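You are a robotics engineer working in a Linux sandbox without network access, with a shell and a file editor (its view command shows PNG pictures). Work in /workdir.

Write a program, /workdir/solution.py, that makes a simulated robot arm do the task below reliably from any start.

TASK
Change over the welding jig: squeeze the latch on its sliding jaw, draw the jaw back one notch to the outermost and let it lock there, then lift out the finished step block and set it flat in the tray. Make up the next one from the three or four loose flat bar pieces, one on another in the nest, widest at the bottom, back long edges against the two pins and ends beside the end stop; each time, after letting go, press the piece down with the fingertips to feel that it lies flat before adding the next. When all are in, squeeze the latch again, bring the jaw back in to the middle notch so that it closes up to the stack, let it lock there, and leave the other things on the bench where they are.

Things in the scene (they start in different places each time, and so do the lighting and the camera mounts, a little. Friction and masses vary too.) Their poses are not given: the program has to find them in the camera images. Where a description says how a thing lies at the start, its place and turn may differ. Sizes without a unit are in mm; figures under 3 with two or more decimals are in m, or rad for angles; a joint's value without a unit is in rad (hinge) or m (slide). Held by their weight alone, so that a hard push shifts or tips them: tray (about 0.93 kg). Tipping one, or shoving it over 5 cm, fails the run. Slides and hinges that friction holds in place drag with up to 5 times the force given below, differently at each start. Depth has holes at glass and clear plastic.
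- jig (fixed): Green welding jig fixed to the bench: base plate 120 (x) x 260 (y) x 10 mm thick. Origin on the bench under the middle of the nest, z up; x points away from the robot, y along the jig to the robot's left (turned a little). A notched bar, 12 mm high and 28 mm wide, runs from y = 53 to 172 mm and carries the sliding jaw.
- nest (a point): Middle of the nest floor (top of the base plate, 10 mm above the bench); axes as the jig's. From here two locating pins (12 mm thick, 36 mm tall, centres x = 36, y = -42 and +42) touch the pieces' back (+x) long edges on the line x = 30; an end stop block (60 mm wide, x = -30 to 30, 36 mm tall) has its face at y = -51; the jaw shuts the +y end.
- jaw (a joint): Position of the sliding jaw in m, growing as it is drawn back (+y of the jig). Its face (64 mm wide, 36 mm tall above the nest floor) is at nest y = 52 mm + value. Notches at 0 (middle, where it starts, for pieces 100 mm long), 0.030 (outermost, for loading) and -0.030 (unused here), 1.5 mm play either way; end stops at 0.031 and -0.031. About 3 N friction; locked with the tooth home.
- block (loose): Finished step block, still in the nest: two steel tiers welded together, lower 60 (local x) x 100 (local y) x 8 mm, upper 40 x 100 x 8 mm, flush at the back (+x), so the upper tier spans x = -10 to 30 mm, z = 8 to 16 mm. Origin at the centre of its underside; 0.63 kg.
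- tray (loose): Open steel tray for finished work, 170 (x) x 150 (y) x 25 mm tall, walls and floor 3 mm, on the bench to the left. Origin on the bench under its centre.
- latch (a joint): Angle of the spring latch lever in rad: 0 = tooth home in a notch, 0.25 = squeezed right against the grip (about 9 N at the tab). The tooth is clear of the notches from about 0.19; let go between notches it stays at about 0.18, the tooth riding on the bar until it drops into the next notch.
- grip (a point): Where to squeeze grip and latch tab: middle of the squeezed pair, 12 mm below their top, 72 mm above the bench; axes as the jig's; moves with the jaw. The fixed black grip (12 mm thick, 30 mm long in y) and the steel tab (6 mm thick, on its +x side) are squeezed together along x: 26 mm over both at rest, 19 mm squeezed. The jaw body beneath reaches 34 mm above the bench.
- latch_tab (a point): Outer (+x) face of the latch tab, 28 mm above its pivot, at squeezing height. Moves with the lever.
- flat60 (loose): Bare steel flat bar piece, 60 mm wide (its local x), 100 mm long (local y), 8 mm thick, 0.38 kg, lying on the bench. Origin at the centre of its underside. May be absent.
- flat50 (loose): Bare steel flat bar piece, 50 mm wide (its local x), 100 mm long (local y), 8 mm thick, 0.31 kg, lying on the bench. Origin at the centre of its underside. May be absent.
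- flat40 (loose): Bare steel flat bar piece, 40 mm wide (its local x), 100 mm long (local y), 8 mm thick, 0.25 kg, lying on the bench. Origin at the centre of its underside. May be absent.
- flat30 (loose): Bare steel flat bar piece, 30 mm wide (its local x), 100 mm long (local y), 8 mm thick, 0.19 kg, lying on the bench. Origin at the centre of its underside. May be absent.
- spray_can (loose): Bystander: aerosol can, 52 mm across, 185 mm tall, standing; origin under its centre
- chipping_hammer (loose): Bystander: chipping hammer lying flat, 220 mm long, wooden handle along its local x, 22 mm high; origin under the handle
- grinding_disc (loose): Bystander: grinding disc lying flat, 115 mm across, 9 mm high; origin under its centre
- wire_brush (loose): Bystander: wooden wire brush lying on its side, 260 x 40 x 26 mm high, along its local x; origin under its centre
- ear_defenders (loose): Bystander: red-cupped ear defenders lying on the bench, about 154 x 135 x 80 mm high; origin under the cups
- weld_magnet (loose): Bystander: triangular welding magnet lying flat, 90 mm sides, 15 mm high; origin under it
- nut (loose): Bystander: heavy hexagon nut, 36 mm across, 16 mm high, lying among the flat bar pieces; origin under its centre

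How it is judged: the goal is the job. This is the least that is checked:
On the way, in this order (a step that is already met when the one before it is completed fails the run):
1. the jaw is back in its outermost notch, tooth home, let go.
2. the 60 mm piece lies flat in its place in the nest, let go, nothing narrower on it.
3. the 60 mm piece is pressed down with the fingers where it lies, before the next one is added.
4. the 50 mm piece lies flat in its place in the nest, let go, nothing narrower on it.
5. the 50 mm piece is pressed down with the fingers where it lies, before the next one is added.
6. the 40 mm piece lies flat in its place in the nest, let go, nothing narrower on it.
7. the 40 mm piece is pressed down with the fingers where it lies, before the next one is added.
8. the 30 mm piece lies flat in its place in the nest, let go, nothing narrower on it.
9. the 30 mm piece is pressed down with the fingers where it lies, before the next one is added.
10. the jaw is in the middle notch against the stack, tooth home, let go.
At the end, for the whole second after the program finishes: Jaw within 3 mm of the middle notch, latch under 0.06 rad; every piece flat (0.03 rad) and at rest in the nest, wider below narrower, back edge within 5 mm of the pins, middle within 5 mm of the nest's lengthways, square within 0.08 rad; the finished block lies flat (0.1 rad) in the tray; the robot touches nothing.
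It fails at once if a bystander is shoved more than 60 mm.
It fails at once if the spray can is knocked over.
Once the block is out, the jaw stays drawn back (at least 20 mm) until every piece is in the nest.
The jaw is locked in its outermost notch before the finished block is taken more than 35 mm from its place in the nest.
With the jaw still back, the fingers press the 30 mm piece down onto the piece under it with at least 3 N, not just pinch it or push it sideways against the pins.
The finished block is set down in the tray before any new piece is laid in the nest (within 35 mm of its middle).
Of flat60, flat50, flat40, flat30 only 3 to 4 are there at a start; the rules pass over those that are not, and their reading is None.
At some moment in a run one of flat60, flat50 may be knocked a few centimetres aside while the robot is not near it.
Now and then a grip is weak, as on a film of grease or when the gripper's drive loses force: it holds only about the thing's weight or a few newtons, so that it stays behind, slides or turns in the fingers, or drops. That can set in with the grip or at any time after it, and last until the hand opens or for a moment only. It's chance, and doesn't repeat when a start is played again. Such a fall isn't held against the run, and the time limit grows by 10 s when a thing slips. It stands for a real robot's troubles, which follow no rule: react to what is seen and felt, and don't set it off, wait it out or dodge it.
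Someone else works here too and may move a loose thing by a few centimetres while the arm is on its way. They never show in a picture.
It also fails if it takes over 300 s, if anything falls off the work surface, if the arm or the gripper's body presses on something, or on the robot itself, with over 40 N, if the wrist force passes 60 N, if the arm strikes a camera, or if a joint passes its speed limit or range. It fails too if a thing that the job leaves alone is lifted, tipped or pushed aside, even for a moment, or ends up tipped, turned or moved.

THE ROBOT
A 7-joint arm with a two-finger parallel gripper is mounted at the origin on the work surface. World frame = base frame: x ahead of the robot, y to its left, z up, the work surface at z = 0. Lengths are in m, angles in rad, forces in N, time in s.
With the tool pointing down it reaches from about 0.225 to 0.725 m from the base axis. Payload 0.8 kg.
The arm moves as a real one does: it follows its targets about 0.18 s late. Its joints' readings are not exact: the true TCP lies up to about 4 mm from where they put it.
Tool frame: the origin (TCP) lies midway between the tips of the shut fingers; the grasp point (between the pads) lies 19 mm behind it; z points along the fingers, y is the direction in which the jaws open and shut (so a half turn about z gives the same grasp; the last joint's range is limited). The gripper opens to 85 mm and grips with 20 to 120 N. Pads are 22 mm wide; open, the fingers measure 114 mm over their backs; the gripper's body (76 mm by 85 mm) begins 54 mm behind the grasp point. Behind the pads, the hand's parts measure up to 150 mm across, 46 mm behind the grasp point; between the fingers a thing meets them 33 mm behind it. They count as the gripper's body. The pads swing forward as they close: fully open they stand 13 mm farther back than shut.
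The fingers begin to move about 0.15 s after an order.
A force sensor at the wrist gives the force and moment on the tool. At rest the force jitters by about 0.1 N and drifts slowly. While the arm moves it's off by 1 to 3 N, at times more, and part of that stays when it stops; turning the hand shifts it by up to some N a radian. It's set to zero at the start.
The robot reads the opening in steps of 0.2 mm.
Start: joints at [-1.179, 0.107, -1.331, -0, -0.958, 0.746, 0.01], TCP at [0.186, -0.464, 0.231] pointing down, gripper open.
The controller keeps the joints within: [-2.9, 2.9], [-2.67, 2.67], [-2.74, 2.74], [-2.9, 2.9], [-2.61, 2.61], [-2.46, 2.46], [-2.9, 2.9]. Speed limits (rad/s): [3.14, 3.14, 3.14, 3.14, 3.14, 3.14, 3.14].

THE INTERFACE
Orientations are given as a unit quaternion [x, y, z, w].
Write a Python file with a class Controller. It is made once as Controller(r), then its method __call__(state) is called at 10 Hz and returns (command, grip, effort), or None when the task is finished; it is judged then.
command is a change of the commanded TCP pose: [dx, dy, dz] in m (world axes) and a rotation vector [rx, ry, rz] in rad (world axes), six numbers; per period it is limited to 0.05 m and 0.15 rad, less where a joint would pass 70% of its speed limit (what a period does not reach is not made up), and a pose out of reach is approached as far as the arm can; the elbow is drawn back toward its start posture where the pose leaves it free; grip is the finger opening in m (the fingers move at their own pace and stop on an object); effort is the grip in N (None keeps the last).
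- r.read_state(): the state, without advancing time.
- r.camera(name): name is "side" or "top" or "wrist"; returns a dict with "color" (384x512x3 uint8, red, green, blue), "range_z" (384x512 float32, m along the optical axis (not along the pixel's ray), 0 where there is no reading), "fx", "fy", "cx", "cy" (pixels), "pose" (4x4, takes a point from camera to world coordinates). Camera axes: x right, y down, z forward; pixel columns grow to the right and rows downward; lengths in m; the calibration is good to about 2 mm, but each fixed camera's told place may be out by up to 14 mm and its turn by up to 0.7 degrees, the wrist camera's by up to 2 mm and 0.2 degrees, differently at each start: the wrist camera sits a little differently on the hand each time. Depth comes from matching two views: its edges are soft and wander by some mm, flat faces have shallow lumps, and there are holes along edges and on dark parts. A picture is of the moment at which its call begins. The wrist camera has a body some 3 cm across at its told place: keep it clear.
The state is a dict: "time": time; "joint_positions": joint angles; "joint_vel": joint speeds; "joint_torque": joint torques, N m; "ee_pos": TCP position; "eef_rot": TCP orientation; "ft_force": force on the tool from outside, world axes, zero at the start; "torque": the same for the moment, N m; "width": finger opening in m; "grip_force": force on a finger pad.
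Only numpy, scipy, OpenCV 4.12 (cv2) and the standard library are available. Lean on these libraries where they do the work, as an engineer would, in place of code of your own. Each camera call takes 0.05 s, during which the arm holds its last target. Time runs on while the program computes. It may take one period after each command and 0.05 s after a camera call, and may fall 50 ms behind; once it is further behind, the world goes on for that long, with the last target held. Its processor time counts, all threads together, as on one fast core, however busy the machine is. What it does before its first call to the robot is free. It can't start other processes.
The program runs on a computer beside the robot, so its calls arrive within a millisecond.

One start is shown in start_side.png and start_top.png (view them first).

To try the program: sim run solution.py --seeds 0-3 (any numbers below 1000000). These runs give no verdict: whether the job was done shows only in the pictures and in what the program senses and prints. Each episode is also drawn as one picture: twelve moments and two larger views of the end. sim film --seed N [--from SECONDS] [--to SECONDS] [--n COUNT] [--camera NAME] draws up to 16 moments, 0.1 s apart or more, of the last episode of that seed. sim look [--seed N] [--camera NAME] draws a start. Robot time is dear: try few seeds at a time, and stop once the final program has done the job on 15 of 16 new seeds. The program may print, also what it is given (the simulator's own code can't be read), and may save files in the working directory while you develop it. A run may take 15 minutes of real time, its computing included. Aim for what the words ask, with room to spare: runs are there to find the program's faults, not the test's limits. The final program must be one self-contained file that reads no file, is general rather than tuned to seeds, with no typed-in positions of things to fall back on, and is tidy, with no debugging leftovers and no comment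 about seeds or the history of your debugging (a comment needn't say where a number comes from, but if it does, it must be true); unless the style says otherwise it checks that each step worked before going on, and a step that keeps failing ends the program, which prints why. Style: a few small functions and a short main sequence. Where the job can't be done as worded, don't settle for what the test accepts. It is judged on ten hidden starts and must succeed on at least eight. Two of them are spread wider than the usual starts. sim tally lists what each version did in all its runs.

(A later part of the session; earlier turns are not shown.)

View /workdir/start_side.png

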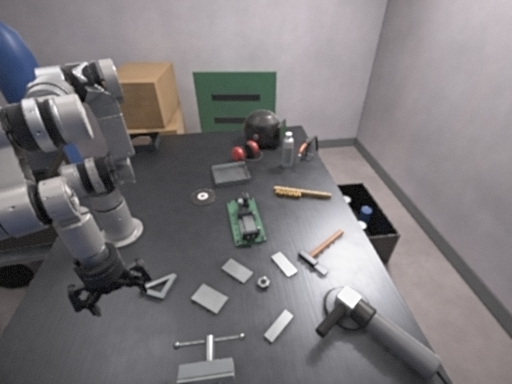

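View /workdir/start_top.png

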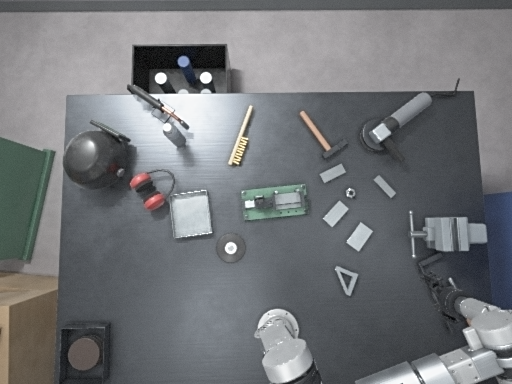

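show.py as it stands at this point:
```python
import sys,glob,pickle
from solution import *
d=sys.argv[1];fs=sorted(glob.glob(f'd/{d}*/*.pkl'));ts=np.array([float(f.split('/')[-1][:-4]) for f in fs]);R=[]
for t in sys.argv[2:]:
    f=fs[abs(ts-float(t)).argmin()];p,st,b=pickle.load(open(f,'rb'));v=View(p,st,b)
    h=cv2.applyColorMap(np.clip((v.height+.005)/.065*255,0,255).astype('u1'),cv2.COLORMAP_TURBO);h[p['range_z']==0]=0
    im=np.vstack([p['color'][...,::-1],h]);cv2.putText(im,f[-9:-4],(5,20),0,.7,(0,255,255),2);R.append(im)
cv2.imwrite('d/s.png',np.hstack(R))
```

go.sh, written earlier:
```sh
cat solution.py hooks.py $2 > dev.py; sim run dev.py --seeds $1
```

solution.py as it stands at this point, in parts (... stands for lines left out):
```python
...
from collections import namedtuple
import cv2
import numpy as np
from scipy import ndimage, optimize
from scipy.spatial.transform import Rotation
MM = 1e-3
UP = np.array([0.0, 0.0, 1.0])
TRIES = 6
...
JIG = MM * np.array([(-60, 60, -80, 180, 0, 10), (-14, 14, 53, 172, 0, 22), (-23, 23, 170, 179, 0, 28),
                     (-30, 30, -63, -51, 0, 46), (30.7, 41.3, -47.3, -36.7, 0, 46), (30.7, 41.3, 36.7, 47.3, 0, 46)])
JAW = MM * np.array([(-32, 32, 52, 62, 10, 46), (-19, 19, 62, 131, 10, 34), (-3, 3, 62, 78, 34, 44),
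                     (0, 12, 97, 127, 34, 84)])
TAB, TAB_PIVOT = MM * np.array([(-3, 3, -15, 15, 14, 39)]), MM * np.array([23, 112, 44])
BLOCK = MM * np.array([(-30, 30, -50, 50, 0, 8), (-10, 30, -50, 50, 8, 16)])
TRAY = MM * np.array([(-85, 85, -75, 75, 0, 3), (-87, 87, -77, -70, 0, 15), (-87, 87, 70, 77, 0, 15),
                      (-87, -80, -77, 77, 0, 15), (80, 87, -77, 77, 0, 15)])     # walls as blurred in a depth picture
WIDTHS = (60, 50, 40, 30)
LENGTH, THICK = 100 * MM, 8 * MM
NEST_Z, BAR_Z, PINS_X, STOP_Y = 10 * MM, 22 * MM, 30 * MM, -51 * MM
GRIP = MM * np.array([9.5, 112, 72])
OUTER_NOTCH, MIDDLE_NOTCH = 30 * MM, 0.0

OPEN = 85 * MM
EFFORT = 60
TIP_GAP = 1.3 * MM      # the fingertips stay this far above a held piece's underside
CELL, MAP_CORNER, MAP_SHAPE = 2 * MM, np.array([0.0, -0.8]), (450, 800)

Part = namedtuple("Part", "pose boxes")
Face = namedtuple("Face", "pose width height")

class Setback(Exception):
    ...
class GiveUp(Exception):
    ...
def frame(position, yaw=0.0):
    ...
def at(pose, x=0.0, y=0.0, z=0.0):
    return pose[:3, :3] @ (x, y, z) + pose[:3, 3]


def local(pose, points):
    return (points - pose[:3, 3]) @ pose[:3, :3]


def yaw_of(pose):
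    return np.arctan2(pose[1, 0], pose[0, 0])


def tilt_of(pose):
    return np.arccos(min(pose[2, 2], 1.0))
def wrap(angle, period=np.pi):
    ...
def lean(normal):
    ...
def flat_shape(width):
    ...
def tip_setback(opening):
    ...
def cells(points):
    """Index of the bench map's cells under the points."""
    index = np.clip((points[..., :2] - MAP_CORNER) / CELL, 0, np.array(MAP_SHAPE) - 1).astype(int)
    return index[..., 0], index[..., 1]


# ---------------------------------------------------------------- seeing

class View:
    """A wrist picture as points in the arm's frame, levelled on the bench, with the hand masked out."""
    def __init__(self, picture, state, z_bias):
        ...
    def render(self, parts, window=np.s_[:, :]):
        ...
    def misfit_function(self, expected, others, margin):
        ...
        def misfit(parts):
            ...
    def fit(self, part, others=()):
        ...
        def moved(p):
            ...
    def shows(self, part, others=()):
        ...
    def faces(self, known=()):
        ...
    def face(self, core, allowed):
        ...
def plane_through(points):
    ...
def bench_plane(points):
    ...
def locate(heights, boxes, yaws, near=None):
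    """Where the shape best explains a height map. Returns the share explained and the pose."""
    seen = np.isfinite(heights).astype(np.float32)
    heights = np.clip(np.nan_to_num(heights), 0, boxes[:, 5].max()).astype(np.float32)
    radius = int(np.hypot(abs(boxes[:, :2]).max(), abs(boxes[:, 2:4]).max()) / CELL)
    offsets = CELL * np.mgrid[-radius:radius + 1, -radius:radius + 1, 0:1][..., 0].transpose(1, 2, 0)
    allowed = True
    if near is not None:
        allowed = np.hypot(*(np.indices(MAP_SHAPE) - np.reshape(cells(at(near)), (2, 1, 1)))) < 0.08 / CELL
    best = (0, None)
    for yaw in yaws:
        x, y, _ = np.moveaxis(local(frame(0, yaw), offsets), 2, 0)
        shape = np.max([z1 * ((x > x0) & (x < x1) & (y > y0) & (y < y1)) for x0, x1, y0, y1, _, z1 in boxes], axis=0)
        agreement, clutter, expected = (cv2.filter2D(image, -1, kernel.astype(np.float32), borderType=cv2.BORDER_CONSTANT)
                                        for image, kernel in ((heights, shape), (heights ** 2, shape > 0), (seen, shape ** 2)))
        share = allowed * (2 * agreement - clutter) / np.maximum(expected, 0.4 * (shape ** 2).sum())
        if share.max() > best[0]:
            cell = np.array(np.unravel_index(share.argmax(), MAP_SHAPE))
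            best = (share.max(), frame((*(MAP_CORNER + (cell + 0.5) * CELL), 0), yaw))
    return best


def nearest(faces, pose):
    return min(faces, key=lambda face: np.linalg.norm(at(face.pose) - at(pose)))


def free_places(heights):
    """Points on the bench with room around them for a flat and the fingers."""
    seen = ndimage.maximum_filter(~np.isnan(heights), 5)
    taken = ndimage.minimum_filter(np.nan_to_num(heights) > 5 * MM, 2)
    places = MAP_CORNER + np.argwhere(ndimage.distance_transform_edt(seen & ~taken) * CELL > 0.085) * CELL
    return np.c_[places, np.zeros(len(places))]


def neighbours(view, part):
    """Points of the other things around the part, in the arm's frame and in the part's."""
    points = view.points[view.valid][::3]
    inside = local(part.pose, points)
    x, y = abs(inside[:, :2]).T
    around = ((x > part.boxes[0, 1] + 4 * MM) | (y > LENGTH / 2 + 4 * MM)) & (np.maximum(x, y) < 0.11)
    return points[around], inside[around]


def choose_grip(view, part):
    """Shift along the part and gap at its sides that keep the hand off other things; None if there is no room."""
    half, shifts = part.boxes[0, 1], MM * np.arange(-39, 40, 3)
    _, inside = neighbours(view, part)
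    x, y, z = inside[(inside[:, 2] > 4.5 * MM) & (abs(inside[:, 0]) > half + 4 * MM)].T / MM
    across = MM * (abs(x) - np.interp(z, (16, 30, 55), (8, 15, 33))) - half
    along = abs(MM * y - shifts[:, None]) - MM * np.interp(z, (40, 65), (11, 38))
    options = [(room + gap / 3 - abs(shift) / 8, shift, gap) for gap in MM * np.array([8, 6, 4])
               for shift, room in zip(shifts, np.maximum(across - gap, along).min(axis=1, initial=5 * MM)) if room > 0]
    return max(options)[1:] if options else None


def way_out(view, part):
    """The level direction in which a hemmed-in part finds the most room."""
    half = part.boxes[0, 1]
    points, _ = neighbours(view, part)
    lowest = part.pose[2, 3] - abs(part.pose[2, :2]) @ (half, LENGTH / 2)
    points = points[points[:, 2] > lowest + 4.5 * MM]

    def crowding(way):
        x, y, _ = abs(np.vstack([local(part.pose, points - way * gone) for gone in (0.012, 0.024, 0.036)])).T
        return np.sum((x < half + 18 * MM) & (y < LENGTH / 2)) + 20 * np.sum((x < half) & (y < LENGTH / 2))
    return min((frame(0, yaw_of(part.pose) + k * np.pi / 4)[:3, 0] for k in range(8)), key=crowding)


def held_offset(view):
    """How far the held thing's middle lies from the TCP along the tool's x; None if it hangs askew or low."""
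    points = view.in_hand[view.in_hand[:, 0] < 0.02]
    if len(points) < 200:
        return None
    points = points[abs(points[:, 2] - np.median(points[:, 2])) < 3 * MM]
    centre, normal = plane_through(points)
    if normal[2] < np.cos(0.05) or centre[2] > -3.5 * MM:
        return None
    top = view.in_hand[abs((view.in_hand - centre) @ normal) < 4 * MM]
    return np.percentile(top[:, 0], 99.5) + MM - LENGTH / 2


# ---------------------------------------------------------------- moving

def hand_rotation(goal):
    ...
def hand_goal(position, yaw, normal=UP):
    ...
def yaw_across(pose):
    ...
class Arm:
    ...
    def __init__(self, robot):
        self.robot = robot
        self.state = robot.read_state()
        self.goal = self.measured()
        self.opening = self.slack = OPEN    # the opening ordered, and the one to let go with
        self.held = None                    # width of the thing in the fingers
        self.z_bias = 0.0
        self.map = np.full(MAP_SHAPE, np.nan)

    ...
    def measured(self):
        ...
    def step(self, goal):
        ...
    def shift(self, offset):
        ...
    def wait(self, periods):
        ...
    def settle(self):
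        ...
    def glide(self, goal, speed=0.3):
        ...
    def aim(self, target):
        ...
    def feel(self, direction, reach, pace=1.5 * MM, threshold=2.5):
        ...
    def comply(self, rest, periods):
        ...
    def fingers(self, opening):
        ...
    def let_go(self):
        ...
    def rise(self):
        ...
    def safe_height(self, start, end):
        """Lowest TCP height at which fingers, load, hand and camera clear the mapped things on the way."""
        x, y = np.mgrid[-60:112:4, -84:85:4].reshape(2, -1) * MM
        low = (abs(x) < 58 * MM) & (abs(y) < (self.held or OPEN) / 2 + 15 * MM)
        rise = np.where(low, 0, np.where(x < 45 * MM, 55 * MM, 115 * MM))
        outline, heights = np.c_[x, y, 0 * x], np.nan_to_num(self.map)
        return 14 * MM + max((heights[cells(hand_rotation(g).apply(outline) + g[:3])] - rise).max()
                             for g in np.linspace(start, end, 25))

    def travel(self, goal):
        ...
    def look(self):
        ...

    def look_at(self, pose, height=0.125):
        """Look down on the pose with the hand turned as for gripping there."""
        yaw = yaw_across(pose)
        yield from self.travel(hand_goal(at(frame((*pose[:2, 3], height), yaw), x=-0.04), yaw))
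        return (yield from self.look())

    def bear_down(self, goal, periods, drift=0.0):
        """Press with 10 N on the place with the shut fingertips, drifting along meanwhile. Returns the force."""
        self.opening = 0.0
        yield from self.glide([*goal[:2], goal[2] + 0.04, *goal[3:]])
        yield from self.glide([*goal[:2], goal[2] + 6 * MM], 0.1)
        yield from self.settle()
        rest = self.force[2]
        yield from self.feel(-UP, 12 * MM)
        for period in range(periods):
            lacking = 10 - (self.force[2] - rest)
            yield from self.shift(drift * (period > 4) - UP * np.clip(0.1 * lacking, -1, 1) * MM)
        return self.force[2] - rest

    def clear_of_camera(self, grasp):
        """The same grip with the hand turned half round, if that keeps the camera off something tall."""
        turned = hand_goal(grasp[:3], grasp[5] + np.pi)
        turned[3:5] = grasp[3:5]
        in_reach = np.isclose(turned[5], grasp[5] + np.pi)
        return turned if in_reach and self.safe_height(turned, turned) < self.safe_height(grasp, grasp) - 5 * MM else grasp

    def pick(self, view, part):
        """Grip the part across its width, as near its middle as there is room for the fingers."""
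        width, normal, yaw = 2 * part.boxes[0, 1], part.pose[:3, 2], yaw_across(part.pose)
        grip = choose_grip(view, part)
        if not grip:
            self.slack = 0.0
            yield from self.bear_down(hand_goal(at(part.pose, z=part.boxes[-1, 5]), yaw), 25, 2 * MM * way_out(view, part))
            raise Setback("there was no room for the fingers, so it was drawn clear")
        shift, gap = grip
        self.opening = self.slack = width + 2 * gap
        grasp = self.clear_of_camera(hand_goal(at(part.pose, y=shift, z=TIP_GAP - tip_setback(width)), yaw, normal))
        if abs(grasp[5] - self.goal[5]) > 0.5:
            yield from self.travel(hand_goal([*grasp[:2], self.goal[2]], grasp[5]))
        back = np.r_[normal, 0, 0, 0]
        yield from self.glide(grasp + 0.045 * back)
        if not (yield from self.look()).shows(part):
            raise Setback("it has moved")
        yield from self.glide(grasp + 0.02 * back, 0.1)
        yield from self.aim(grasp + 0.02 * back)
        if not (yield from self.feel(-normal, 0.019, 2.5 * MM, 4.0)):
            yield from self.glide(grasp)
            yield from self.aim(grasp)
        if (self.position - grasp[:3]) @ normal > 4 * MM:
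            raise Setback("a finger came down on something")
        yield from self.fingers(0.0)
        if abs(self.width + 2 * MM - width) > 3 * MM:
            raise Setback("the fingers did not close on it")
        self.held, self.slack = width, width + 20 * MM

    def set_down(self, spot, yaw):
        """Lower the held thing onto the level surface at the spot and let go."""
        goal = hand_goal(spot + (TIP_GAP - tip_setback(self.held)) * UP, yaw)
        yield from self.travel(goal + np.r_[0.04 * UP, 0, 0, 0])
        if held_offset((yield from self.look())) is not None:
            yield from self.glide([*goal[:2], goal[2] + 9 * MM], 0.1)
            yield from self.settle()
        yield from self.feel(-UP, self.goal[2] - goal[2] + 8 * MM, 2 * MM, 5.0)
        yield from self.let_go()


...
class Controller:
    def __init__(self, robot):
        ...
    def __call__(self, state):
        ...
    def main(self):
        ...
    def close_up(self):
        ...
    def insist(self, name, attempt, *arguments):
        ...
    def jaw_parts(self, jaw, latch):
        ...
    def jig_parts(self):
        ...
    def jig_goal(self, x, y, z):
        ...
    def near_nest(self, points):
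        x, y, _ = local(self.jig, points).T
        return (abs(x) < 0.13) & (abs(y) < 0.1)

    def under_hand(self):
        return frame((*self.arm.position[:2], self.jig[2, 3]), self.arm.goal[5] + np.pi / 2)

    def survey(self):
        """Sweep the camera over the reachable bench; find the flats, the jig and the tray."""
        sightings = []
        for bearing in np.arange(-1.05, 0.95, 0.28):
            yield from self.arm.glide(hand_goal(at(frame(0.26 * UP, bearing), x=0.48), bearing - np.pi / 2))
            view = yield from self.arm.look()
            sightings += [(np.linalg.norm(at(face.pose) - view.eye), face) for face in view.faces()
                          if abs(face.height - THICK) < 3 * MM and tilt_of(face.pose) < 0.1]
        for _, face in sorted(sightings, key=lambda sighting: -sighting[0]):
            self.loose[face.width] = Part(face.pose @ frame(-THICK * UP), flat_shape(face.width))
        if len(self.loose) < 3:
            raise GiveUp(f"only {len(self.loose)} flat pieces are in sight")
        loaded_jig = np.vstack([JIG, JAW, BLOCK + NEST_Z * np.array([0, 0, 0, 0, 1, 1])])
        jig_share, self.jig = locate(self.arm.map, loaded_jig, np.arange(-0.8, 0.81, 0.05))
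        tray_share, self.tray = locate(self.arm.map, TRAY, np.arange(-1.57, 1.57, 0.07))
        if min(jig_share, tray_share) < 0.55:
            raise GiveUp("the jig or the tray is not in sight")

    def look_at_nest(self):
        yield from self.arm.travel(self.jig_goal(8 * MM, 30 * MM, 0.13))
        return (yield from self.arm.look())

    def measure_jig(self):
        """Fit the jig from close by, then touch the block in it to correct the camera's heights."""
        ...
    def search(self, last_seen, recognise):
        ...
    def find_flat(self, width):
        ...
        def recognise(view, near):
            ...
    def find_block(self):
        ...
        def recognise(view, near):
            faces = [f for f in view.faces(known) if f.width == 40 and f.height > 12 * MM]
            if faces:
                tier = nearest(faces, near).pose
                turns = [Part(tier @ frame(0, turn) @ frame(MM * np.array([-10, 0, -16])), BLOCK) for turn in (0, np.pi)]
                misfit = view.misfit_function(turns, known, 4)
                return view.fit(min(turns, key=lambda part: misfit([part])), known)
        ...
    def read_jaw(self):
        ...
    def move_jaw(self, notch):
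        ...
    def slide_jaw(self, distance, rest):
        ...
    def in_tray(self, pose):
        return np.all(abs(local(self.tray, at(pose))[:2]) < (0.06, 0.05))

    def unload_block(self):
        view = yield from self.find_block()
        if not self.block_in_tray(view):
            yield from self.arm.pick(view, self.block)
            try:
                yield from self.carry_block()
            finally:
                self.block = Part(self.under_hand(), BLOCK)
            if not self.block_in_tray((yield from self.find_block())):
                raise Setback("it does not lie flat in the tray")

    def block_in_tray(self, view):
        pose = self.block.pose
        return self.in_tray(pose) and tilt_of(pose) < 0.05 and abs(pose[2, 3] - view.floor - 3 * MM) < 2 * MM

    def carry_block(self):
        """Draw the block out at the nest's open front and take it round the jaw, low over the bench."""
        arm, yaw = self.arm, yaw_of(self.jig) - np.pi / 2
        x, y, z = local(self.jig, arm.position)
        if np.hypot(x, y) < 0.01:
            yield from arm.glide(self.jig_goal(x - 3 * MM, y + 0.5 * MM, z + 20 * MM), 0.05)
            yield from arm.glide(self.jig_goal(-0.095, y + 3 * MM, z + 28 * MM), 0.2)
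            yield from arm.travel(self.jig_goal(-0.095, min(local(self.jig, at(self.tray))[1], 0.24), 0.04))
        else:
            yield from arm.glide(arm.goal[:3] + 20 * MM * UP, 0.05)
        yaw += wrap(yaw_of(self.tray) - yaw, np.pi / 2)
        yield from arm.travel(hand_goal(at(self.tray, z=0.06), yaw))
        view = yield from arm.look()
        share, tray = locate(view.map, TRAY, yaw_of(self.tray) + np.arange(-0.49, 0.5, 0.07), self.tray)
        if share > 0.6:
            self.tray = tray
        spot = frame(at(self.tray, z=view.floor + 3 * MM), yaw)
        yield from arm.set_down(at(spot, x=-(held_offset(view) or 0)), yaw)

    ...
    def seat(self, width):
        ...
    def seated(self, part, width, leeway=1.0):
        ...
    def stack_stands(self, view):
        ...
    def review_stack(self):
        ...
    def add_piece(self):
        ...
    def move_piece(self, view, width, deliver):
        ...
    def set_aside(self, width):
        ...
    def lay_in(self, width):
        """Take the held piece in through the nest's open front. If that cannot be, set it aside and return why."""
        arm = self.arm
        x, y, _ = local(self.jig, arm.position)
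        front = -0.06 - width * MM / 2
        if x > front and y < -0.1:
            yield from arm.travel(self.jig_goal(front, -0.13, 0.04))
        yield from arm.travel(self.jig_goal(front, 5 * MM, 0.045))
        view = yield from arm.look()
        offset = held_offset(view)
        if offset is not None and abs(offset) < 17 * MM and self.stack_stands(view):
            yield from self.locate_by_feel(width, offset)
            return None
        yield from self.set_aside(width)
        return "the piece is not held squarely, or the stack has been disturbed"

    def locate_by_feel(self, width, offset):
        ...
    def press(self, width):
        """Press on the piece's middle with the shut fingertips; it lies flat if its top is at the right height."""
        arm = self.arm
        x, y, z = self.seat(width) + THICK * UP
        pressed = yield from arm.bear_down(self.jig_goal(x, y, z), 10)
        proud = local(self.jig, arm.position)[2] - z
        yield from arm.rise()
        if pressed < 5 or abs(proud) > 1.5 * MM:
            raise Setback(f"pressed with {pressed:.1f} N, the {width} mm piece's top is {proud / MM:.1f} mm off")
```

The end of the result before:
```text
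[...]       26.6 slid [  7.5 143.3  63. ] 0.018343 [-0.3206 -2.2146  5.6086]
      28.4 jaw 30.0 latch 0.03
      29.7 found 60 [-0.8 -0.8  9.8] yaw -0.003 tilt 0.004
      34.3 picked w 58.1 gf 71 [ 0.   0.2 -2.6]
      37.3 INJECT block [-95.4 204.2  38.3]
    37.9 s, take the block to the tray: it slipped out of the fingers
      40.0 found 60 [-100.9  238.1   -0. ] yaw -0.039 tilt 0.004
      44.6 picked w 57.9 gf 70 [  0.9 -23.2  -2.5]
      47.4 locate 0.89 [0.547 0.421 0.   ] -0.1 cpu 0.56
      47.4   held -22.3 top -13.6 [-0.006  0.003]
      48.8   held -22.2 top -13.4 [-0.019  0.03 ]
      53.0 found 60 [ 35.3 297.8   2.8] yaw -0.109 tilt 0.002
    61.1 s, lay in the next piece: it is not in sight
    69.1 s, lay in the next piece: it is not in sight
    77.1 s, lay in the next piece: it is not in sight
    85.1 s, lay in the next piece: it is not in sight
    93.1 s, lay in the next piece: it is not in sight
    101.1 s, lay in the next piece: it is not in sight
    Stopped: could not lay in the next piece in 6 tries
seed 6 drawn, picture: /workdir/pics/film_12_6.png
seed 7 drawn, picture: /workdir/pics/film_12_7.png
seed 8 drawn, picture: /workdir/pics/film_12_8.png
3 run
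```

```bash
cd /workdir; python3 show.py 03c5 40.7 47.6 54.6; cp d/s.png d/s1.png; python3 show.py 03ea 2.2 56 57.5 7; cp d/s.png d/s2.png; ls d/03ea*|head -30|tr '\n' ' '
```

View /workdir/d/s1.png

View /workdir/d/s2.png

```text
002.3.pkl 003.5.pkl 004.8.pkl 006.0.pkl 007.3.pkl 008.5.pkl 009.8.pkl 011.0.pkl 016.0.pkl 020.6.pkl 028.4.pkl 029.7.pkl 030.8.pkl 040.0.pkl 041.3.pkl 047.4.pkl 048.8.pkl 053.0.pkl 055.0.pkl 056.0.pkl 057.1.pkl 058.5.pkl 059.8.pkl 061.1.pkl 062.9.pkl 063.9.pkl 065.1.pkl 066.5.pkl 067.8.pkl 069.1.pkl
```

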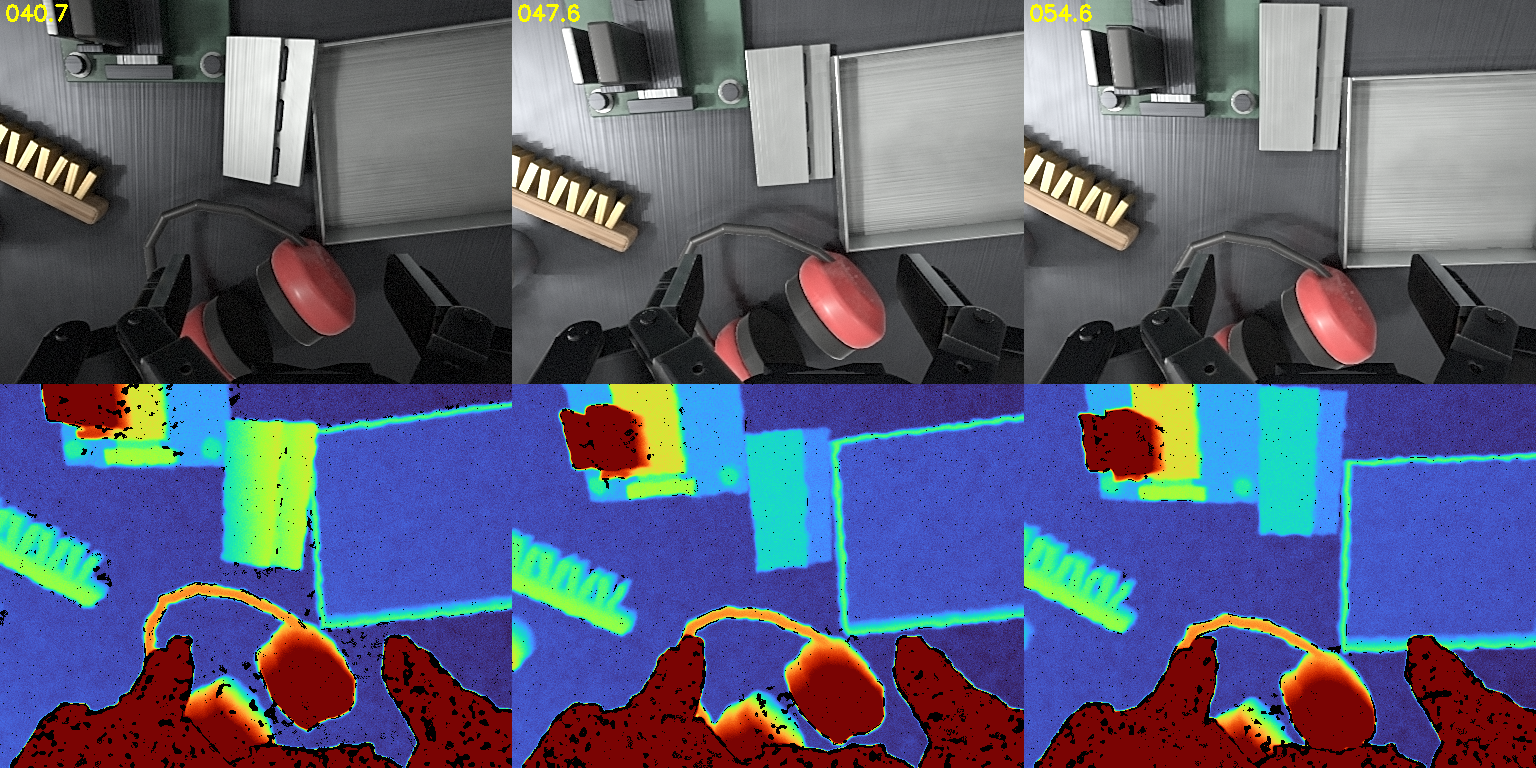

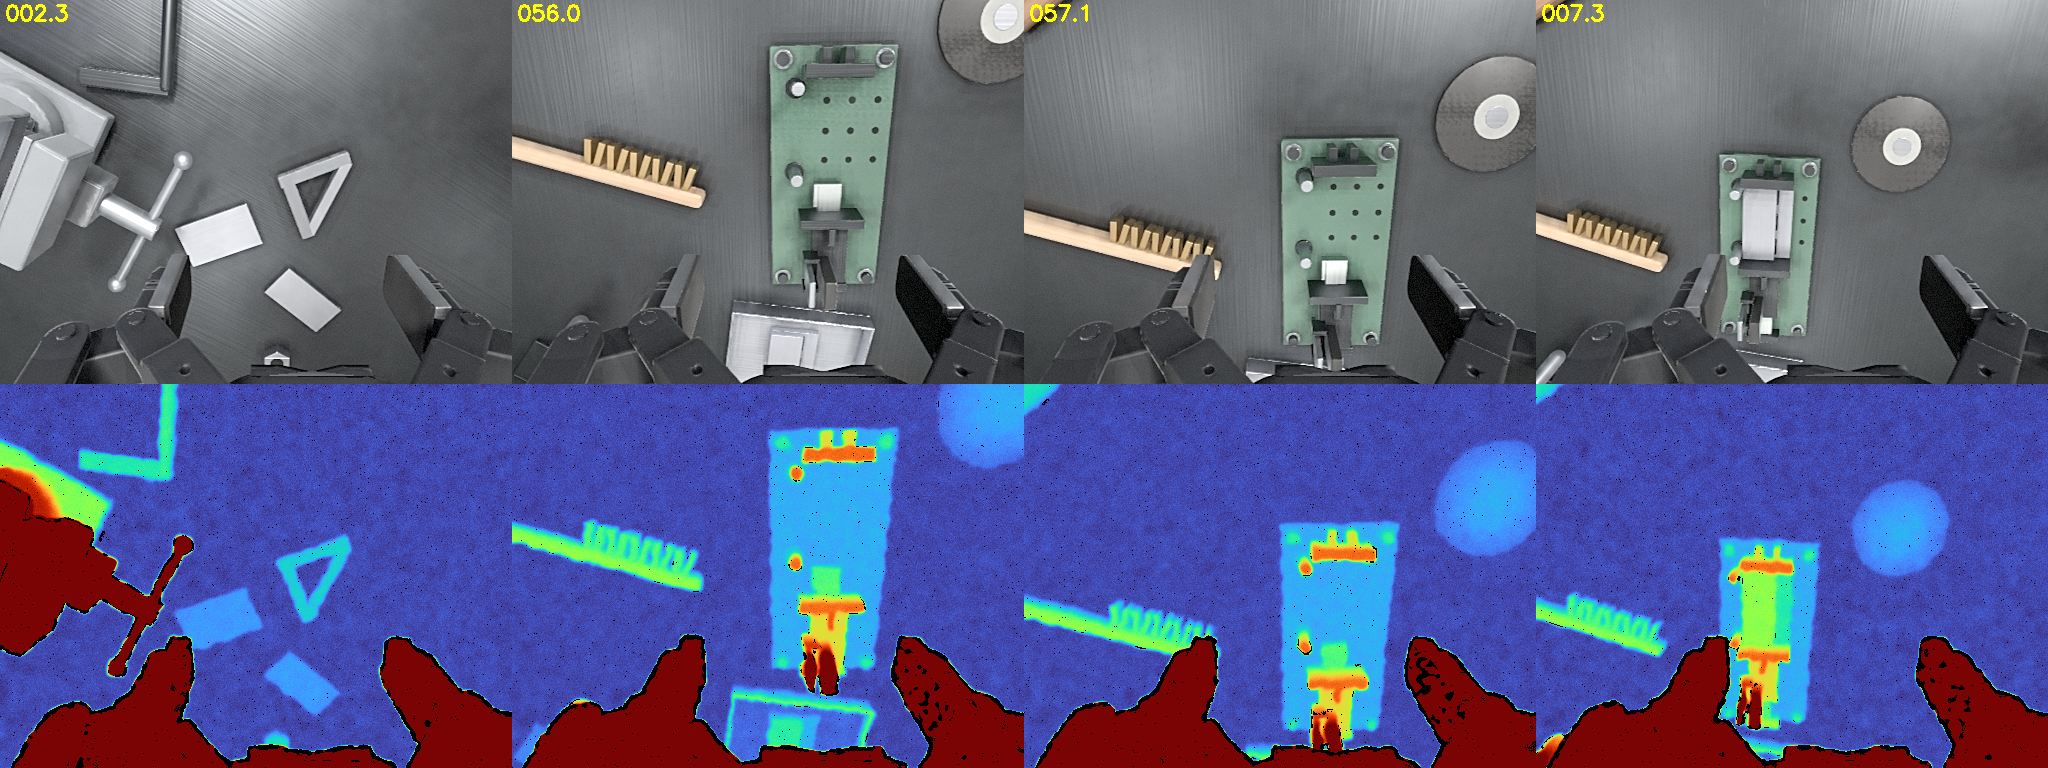

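```bash
cd /workdir; python3 - <<'E'
s=open('solution.py').read()
def rep(a,b):
    global s
    assert s.count(a)==1,a
    s=s.replace(a,b)
def cut(a,b,new):
    global s
    i=s.index(a);j=s.index(b,i);s=s[:i]+new+s[j:]
cut("    def survey(","    def look_at_nest",'''    def sweep(self, bearings, radius):
        views = []
        for bearing in bearings:
            yield from self.arm.glide(hand_goal(at(frame(0.26 * UP, bearing), x=radius), bearing - np.pi / 2))
            views.append((yield from self.arm.look()))
        return views

    def survey(self):
        """Sweep the camera over the reachable bench; sweep back too unless all four flats were seen."""
        bearings = np.arange(-1.05, 0.95, 0.28)
        views = yield from self.sweep(bearings, 0.48)
        loaded_jig = np.vstack([JIG, JAW, BLOCK + NEST_Z * np.array([0, 0, 0, 0, 1, 1])])
        jig_share, self.jig = locate(self.arm.map, loaded_jig, np.arange(-0.8, 0.81, 0.05))
        tray_share, self.tray = locate(self.arm.map, TRAY, np.arange(-1.57, 1.57, 0.07))
        if min(jig_share, tray_share) < 0.55:
            raise GiveUp("the jig or the tray is not in sight")
        self.loose = flats_on_bench(views, self.jig)
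        if len(self.loose) < len(WIDTHS):
            views += yield from self.sweep(bearings[4::-1] + 0.14, 0.53)
            self.loose = flats_on_bench(views, self.jig)
        if len(self.loose) < 3:
            raise GiveUp(f"only {len(self.loose)} flat pieces are in sight")

''')
rep("def nearest(",'''def flats_on_bench(views, jig):
    """The flats lying on the bench beside the jig, by width, each from its closest sighting."""
    sightings = [(np.linalg.norm(at(face.pose) - view.eye), face) for view in views for face in view.faces()
                 if abs(face.height - THICK) < 2 * MM and tilt_of(face.pose) < 0.06
                 and not over(jig, JIG[0], at(face.pose))]
    sightings.sort(key=lambda sighting: -sighting[0])
    return {face.width: Part(face.pose @ frame(-THICK * UP), flat_shape(face.width)) for _, face in sightings}


def nearest(''')
rep("def yaw_of(",'''def over(pose, box, point):
    x, y, _ = local(pose, point)
    return box[0] < x < box[1] and box[2] < y < box[3]


def yaw_of(''')
cut("def neighbours","def held_offset",'''def choose_grip(view, part):
    """Shift along the part and gap at its sides that keep the hand off other things; None if there is no room."""
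    half, shifts = part.boxes[0, 1] / MM, np.arange(-39, 40, 3)
    x, y, z = local(part.pose, view.points[view.valid][::3]).T / MM
    beside = (z > 4.5) & (abs(x) > half + 4) & (abs(x) < 90) & (abs(y) < 90)
    x, y, z = x[beside], y[beside], z[beside]
    across = abs(x) - half - np.interp(z, (16, 30, 55), (8, 15, 33))     # the hand grows thicker and wider upward
    along = abs(y - shifts[:, None]) - np.interp(z, (40, 65), (11, 38))
    options = [(room + gap / 3 - abs(shift) / 8, shift * MM, gap * MM) for gap in (8, 6, 4)
               for shift, room in zip(shifts, np.maximum(across - gap, along).min(axis=1, initial=5)) if room > 0]
    return max(options)[1:] if options else None


def way_out(heights, part, floor):
    """The shortest free slide after which a hemmed-in part has room for the fingers."""
    half = part.boxes[0, 1]
    lowest = part.pose[2, 3] - abs(part.pose[2, :2]) @ (half, LENGTH / 2) - floor
    points = map_points(np.nan_to_num(heights) > lowest + 5 * MM)
    points = local(frame(at(part.pose), yaw_of(part.pose)), points)[:, :2]
    points = points[np.any(abs(points) > (half + 5 * MM, LENGTH / 2 + 5 * MM), axis=1)]
    slides = []
    for angle in np.arange(8) * np.pi / 4:
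        for distance in MM * np.arange(20, 121, 10):
            x, y = abs(points - distance * np.array([np.cos(angle), np.sin(angle)])).T
            if np.sum((x < half - 2 * MM) & (y < LENGTH / 2)) > 4:
                break
            if np.sum((x < half + 22 * MM) & (y < 20 * MM)) < 3:
                slides.append((distance, angle))
                break
    if not slides:
        raise Setback("it is hemmed in")
    distance, angle = min(slides)
    return at(frame(0, yaw_of(part.pose) + angle), x=distance)


''')
rep("""    places = MAP_CORNER + np.argwhere(ndimage.distance_transform_edt(seen & ~taken) * CELL > 0.085) * CELL
    return np.c_[places, np.zeros(len(places))]
""","""    return map_points(ndimage.distance_transform_edt(seen & ~taken) * CELL > 0.085)
""")
rep("""    return index[..., 0], index[..., 1]
""","""    return index[..., 0], index[..., 1]


def map_points(mask):
    \"\"\"Points on the bench in the middle of the marked cells.\"\"\"
    return np.pad(MAP_CORNER + (np.argwhere(mask) + 0.5) * CELL, ((0, 0), (0, 1)))
""")
rep("""            cell = np.array(np.unravel_index(share.argmax(), MAP_SHAPE))
            best = (share.max(), frame((*(MAP_CORNER + (cell + 0.5) * CELL), 0), yaw))
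""","""            best = (share.max(), frame(map_points(share == share.max())[0], yaw))
""")
rep("""    def bear_down(self, goal, periods, drift=0.0):
        \"\"\"Press with 10 N on the place with the shut fingertips, drifting along meanwhile. Returns the force.\"\"\"
        self.opening = 0.0
""","""    def bear_down(self, goal, slide=(0.0, 0.0, 0.0)):
        \"\"\"Press on the place with the shut fingertips, then slide them along if asked. Returns the force felt.\"\"\"
        self.opening = self.slack = 0.0
""")
rep("""        for period in range(periods):
            lacking = 10 - (self.force[2] - rest)
            yield from self.shift(drift * (period > 4) - UP * np.clip(0.1 * lacking, -1, 1) * MM)
""","""        steps = int(np.linalg.norm(slide) / (2.5 * MM))
        for drift in [0.0] * 10 + [np.divide(slide, max(steps, 1))] * steps:
            lacking = PRESS_FORCE - (self.force[2] - rest)
            yield from self.shift(drift - UP * np.clip(0.1 * lacking, -1, 1) * MM)
""")
rep("EFFORT = 60","EFFORT, PRESS_FORCE = 60, 10")
rep("""            self.slack = 0.0
            yield from self.bear_down(hand_goal(at(part.pose, z=part.boxes[-1, 5]), yaw), 25, 2 * MM * way_out(view, part))
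""","""            slide = way_out(self.map, part, view.floor)
            yield from self.bear_down(hand_goal(at(part.pose, z=THICK), yaw), slide)
""")
rep("arm.bear_down(self.jig_goal(x, y, z), 10)","arm.bear_down(self.jig_goal(x, y, z))")
rep("""            yield from self.arm.pick(view, self.block)
""","""            yield from self.arm.pick(view, Part(self.block.pose @ frame(UPPER_TIER), flat_shape(40)))
""")
rep("TRAY = MM","UPPER_TIER = MM * np.array([10, 0, 8])     # middle of its underside, in the block's frame\nTRAY = MM")
rep("""                tier = nearest(faces, near).pose
                turns = [Part(tier @ frame(0, turn) @ frame(MM * np.array([-10, 0, -16])), BLOCK) for turn in (0, np.pi)]
""","""                tier = nearest(faces, near).pose @ frame(-THICK * UP)
                turns = [Part(tier @ frame(0, turn) @ frame(-UPPER_TIER), BLOCK) for turn in (0, np.pi)]
""")
rep("""        if np.hypot(x, y) < 0.01:
            yield from arm.glide(self.jig_goal(x - 3 * MM, y + 0.5 * MM, z + 20 * MM), 0.05)
            yield from arm.glide(self.jig_goal(-0.095, y + 3 * MM, z + 28 * MM), 0.2)
            yield from arm.travel(self.jig_goal(-0.095, min(local(self.jig, at(self.tray))[1], 0.24), 0.04))
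""","""        if np.hypot(x - UPPER_TIER[0], y) < 0.01:
            yield from arm.glide(self.jig_goal(x - 3 * MM, y + 0.5 * MM, z + 20 * MM), 0.05)
            yield from arm.glide(self.jig_goal(-0.09, y + 3 * MM, z + 28 * MM), 0.2)
            yield from arm.travel(self.jig_goal(-0.09, min(local(self.jig, at(self.tray))[1], 0.24), 0.05))
""")
rep("arm.travel(hand_goal(at(self.tray, z=0.06), yaw))","arm.travel(hand_goal(at(self.tray, z=0.065), yaw))")
rep("z=view.floor + 3 * MM), yaw)","z=view.floor + TRAY[0, 5] + UPPER_TIER[2]), yaw)")
rep("abs(pose[2, 3] - view.floor - 3 * MM)","abs(pose[2, 3] - view.floor - TRAY[0, 5])")
rep("""        return np.all(abs(local(self.tray, at(pose))[:2]) < (0.06, 0.05))
""","""        return over(self.tray, TRAY[0], at(pose))
""")
rep("""        low = (abs(x) < 58 * MM) & (abs(y) < (self.held or OPEN) / 2 + 15 * MM)
""","""        low = (abs(x) < 58 * MM) & (abs(y) < (self.held or OPEN) / 2 + 22 * MM)
""")
rep("return 14 * MM + max(","return 14 * MM + self.hang + max(")
rep("""        self.z_bias = 0.0
""","""        self.hang = 0.0                     # how far it reaches below the gripped bar
        self.z_bias = 0.0
""")
rep("    def pick(self, view, part):","    def pick(self, view, part, hang=0.0):")
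rep("self.held, self.slack = width, width + 20 * MM","self.held, self.hang, self.slack = width, hang, width + 20 * MM")
rep("flat_shape(40)))\n","flat_shape(40)), THICK)\n")
rep("""        goal = hand_goal(spot + (TIP_GAP - tip_setback(self.held)) * UP, yaw)""","""        goal = hand_goal(spot + (self.hang + TIP_GAP - tip_setback(self.held)) * UP, yaw)""")
rep(" + TRAY[0, 5] + UPPER_TIER[2]), yaw)"," + TRAY[0, 5]), yaw)")
rep("front = -0.06 - width * MM / 2","front = -0.064 - width * MM / 2")
rep("self.jig_goal(-0.09, y + 3","self.jig_goal(-0.085, y + 3")
rep("self.jig_goal(-0.09, min(","self.jig_goal(-0.085, min(")
open('solution.py','w').write(s)
E
bash go.sh 7-9 inj.py > log; grep -v "feel\|  stack.*True" log
```

```text
seed 7: ran (191.57 s, 5.52 s of it while the program computed)
  peaks (forces smoothed over 0.04 s; joint_speed as a share of its limit): {'wrist_N': 17.5, 'joint_speed': 0.52}; upsets: ['flat60 knocked at 33.3 s']
  printed:
    ID 03c52ff1
      10.8 locate 0.72 [0.657 0.079 0.   ] 0.05 cpu 1.38
      10.8 locate 0.84 [0.431 0.281 0.   ] 0.18 cpu 1.65
      20.9 survey {40: array([ 0.5194, -0.099 ]), 60: array([ 0.5792, -0.3367]), 50: array([ 0.5748, -0.1873])} jig [0.657 0.079 0.   ] 0.05 tray [0.431 0.281 0.   ] 0.18
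      28.1 jig [ 0.6556  0.0806 -0.0007] 0.079 bias 1.43
      29.3 jaw 0.0 latch 0.03
      35.4 slid [  8.  143.6  63.1] 0.018343 [ 0.007  -2.2157  4.9228]
      37.3 jaw 30.0 latch 0.03
      38.6 found 60 [-1.4  0.5 10.1] yaw -0.000 tilt 0.001
      43.4 picked w 37.8 gf 65 [ 0.2 -0.   0.1]
      46.2 INJECT block [-85.9 140.6  66.4]
    46.8 s, take the block to the tray: it slipped out of the fingers
      48.9 found 60 [-90.2 199.   13.7] yaw -0.078 tilt 0.413
      54.0 picked w 37.8 gf 62 [-1.1  5.9  0.6]
      57.0 locate 0.89 [0.431 0.281 0.   ] 0.18 cpu 0.56
      57.0   held 7.0 top -6.7 [-0.004  0.007]
      58.4   held 6.9 top -6.7 [-0.001  0.007]
      62.2 found 60 [-216.5  218.8    3.1] yaw 0.096 tilt 0.005
      66.0 found 60 [-156.4 -427.     0.1] yaw -0.129 tilt 0.001
      71.1 picked w 57.7 gf 69 [ 0.7 -1.1 -3. ]
      74.9   held 0.8 top -6.9 [-0.006  0.007]
      85.1 found 60 [ 0.3 -0.9 10.1] yaw -0.003 tilt 0.002
      88.6   bear 9.5 [ 1.2 -0.6 18. ]
      89.3 pressed (60,)
      91.3 found 50 [-102.4 -258.4    0.1] yaw 1.117 tilt 0.002
      95.5 picked w 47.5 gf 65 [ 0.1 -1.3  0.3]
      98.4   held 0.5 top -5.5 [-0.015 -0.001]
      99.5 INJECT 50 [-40.9   6.6  29.1]
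    100.1 s, lay in the next piece: it slipped out of the fingers
     102.2 found 50 [-6.4  7.1 20.1] yaw 0.024 tilt 0.042
     106.7 picked w 47.7 gf 63 [ 0.8  0.  -0.5]
     108.6   held 1.4 top -6.3 [-0.001  0.01 ]
     118.0 found 50 [ 4.9 -0.3 18.1] yaw 0.002 tilt 0.001
     121.4   bear 8.3 [ 6.2 -0.4 26. ]
     122.0 pressed (50,)
     123.7 found 40 [-149.7 -168.2    0.1] yaw -1.038 tilt 0.002
     129.0 picked w 37.8 gf 64 [ 0.4  0.1 -0. ]
     131.3   held 0.8 top -7.1 [-0.001 -0.003]
     132.1 INJECT 40 [-72.2   5.7  33.7]
    132.7 s, lay in the next piece: it slipped out of the fingers
     134.8 found 40 [-57.    6.8  10. ] yaw 0.015 tilt 0.003
     139.2   bear 9.4 [-64.8   6.7  17.9]
    139.2 s, lay in the next piece: there was no room for the fingers, so it was drawn clear
     141.1 found 40 [-74.5   5.8   5.7] yaw -0.001 tilt 0.293
     146.5 picked w 37.8 gf 61 [ -0.4 -23.9   0.6]
     148.1   held -22.5 top -5.8 [-0.018  0.062]
     150.3   held -22.9 top -5.9 [-0.003  0.025]
    155.5 s, lay in the next piece: the piece is not held squarely, or the stack has been disturbed
     157.6 found 40 [ -49.5 -212.9    0. ] yaw -0.090 tilt 0.001
     162.4 picked w 37.8 gf 65 [ 0.7 -0.3  0.2]
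     165.0   held 0.8 top -6.9 [-0.008  0.008]
     174.5 found 40 [ 9.8  1.  26.1] yaw 0.004 tilt 0.001
     178.1   bear 8.5 [11.1 -0.5 34. ]
     178.7 pressed (40,)
     180.9 jaw 30.0 latch 0.03
     186.9 slid [  8.2 113.4  62.8] 0.018343 [ 0.2984 -0.6477  5.1205]
     188.9 jaw 0.0 latch 0.03
    Done: stacked the pieces 60 50 40
seed 8: ran (177.02 s, 5.17 s of it while the program computed)
  peaks (forces smoothed over 0.04 s; joint_speed as a share of its limit): {'wrist_N': 13.34, 'joint_speed': 0.43}; upsets: ['flat50 knocked at 17.2 s', 'flat60 was moved 16 mm at 65.4 s']
  printed:
    ID 03ea6a2c
      10.9 locate 0.77 [0.519 0.125 0.   ] 0.0 cpu 1.32
      10.9 locate 0.83 [0.549 0.421 0.   ] -0.1 cpu 1.69
      20.8 survey {50: array([ 0.3971, -0.2723]), 40: array([ 0.6247, -0.2753]), 60: array([ 0.3695, -0.4196])} jig [0.519 0.125 0.   ] 0.0 tray [0.549 0.421 0.   ] -0.1
      28.0 jig [ 0.5186  0.1257 -0.0007] 0.012 bias 0.09
      29.2 jaw -1.0 latch 0.03
      35.2 slid [  7.5 142.7  63.1] 0.018343 [-0.5096 -1.7995  5.5512]
      37.0 jaw 30.0 latch 0.06
      38.4 found 60 [-0.5  0.   9.9] yaw -0.009 tilt 0.005
      43.4 picked w 37.8 gf 65 [-0.6 -0.3 -0.5]
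      46.3 INJECT block [-86.5 204.   47.2]
    46.9 s, take the block to the tray: it slipped out of the fingers
      49.0 found 60 [-102.5  242.5    0. ] yaw 0.029 tilt 0.006
      53.7 picked w 37.8 gf 65 [  0.5 -32.4   0.6]
      56.2 locate 0.88 [0.547 0.421 0.   ] -0.1 cpu 0.56
      56.2   held -31.1 top -4.3 [-0.176 -0.166]
      57.7   held -31.0 top -4.3 [-0.171  0.009]
      61.7 found 60 [ 25.1 298.7   2.7] yaw -0.117 tilt 0.006
      66.6 found 60 [-145.8 -528.8   -0.2] yaw 0.868 tilt 0.001
      70.9 picked w 57.7 gf 69 [-0.5  6.  -2.5]
      75.3   held 6.6 top -5.8 [-0.01  -0.014]
      84.9 found 60 [ 0.  -1.5  9.8] yaw -0.002 tilt 0.002
      88.4   bear 9.6 [ 1.1 -0.7 18. ]
      89.1 pressed (60,)
      92.5 found 50 [-120.3 -326.4    0. ] yaw -0.219 tilt 0.005
      97.0 picked w 47.7 gf 66 [ 2.2 -0.3 -0.4]
     100.1   held 0.9 top -5.7 [-0.004 -0.001]
     100.9 INJECT 50 [-76.1   5.3  33.7]
    101.5 s, lay in the next piece: it slipped out of the fingers
     104.8 found 50 [-84.7   4.7   5. ] yaw 0.004 tilt 0.204
     108.5 picked w 47.7 gf 65 [-1.  -3.3 -1.4]
     110.0   held -2.3 top -5.9 [-0.011  0.012]
     119.2 found 50 [ 4.9  1.8 17.9] yaw 0.002 tilt 0.003
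     122.5   bear 10.4 [ 6.  -0.3 26. ]
     123.1 pressed (50,)
     125.6 found 40 [ 103.4 -399.9   -0.2] yaw -0.602 tilt 0.006
     130.6 picked w 37.8 gf 64 [ 0.2 -0.2 -0.2]
     134.7   held 0.9 top -6.8 [-0.003  0.005]
     135.6 INJECT 40 [-61.    5.8  33.9]
    136.2 s, lay in the next piece: it slipped out of the fingers
     139.5 found 40 [-86.8   5.   -0. ] yaw 0.004 tilt 0.007
     143.7   bear 8.5 [-95.9   6.    8. ]
    143.7 s, lay in the next piece: there was no room for the fingers, so it was drawn clear
     145.6 found 40 [-104.3    4.8   -0.1] yaw -0.001 tilt 0.001
     150.1 picked w 37.8 gf 64 [1.8 0.8 0.9]
     151.5   held 1.5 top -5.7 [-0.004 -0.003]
     160.4 found 40 [10.  -0.  25.9] yaw 0.001 tilt 0.002
     163.8   bear 10.3 [10.9 -0.6 34. ]
     164.4 pressed (40,)
     166.6 jaw 30.5 latch 0.06
     172.5 slid [  7.7 113.   62.8] 0.018343 [ 1.6065 -0.7491  4.4771]
     174.3 jaw 0.0 latch 0.03
    Done: stacked the pieces 60 50 40
seed 9: ran (183.88 s, 5.23 s of it while the program computed)
  peaks (forces smoothed over 0.04 s; joint_speed as a share of its limit): {'wrist_N': 11.92, 'joint_speed': 0.43}; upsets: ['flat50 knocked at 43.2 s', 'flat60 was moved 22 mm at 45.0 s']
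  printed:
    ID 042fb5b7
      11.0 locate 0.76 [0.593 0.027 0.   ] 0.0 cpu 1.54
      11.0 locate 0.88 [0.449 0.431 0.   ] -0.24 cpu 1.69
      11.0 survey {30: array([ 0.4529, -0.0921]), 50: array([ 0.6496, -0.2612]), 40: array([ 0.5339, -0.1516]), 60: array([ 0.4636, -0.2629])} jig [0.593 0.027 0.   ] 0.0 tray [0.449 0.431 0.   ] -0.24
      20.4 jig [ 0.593   0.0291 -0.0007] 0.011 bias 0.31
      21.6 jaw -0.5 latch 0.03
      27.6 slid [  9.2 143.4  63. ] 0.018343 [-0.4277 -1.778   4.9194]
      29.4 jaw 30.0 latch 0.03
      30.7 found 60 [-1.1  0.4  9.9] yaw -0.002 tilt 0.001
      35.5 picked w 37.8 gf 65 [ 0.8 -0.4  0.2]
      39.2 INJECT block [-102.9  294.1   57.3]
    39.9 s, take the block to the tray: it slipped out of the fingers
      42.0 found 60 [-132.8  378.6    2.8] yaw -0.231 tilt 0.004
      46.1 found 60 [-151.8 -300.1   -0.1] yaw 1.037 tilt 0.001
      50.8 picked w 57.7 gf 70 [ 0.1 -1.6 -3.1]
      53.9   held 1.5 top -6.5 [-0.004 -0.002]
      63.6 found 60 [-0.4 -1.6  9.8] yaw 0.005 tilt 0.003
      67.1   bear 8.5 [ 1.2 -0.8 18. ]
      67.8 pressed (60,)
      70.0 found 50 [   5.8 -243.    -0.1] yaw -0.850 tilt 0.002
      74.6 picked w 47.7 gf 66 [ 0.6  0.3 -0.7]
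      77.7   held 2.1 top -6.2 [0.004 0.   ]
      78.5 INJECT 50 [-77.    5.3  33.5]
    79.1 s, lay in the next piece: it slipped out of the fingers
      82.3 found 50 [-79.3   5.5   5.7] yaw 0.013 tilt 0.222
      86.1 picked w 47.7 gf 63 [ 0.5 -0.3 -1.6]
      87.7   held 0.6 top -6.1 [0.002 0.017]
      96.9 found 50 [ 4.9  0.5 18. ] yaw 0.003 tilt 0.003
     100.4   bear 8.3 [ 6.1 -0.8 26. ]
     101.0 pressed (50,)
     102.2 found 40 [ -60.2 -177.4   -0. ] yaw -0.119 tilt 0.001
     106.7 picked w 37.8 gf 64 [ 1.1 -0.2  0.3]
     109.2   held 0.9 top -6.3 [-0.003  0.009]
     110.3 INJECT 40 [-48.2   6.3  33.5]
    110.9 s, lay in the next piece: it slipped out of the fingers
     114.1 found 40 [-84.8   6.1  -0. ] yaw 0.006 tilt 0.002
     118.4   bear 7.9 [-93.    5.3   8. ]
    118.4 s, lay in the next piece: there was no room for the fingers, so it was drawn clear
     120.3 found 40 [-102.4    5.6    0. ] yaw -0.000 tilt 0.002
     124.9 picked w 37.6 gf 64 [1.4 0.4 1.1]
     126.3   held 1.0 top -5.6 [0.    0.014]
     135.2 found 40 [10.1  0.9 25.9] yaw -0.005 tilt 0.002
     138.7   bear 8.9 [11.  -0.5 34. ]
     139.3 pressed (40,)
     140.6 found 30 [-141.3 -117.3   -0. ] yaw -0.626 tilt 0.007
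     145.1 picked w 27.6 gf 63 [1.4 1.1 1.9]
     147.1   held 1.6 top -5.7 [ 0.005 -0.001]
     148.1 INJECT 30 [-43.    6.7  40.3]
    148.7 s, lay in the next piece: it slipped out of the fingers
     151.9 found 30 [-90.2   6.8  -0.1] yaw 0.036 tilt 0.002
     157.1 picked w 27.6 gf 63 [ 4.  -0.9  2.2]
     158.4   held 0.9 top -5.5 [0.001 0.008]
     167.2 found 30 [14.7  0.1 33.8] yaw 0.001 tilt 0.001
     170.5   bear 10.1 [15.7 -0.8 42. ]
     171.1 pressed (30,)
     173.3 jaw 30.5 latch 0.03
     179.3 slid [  9.4 113.2  62.8] 0.018343 [ 0.2609 -1.0498  5.062 ]
     181.1 jaw 0.0 latch 0.03
    Done: stacked the pieces 60 50 40 30
seed 7 drawn, picture: /workdir/pics/film_15_7.png
seed 8 drawn, picture: /workdir/pics/film_15_8.png
seed 9 drawn, picture: /workdir/pics/film_15_9.png
3 run
```

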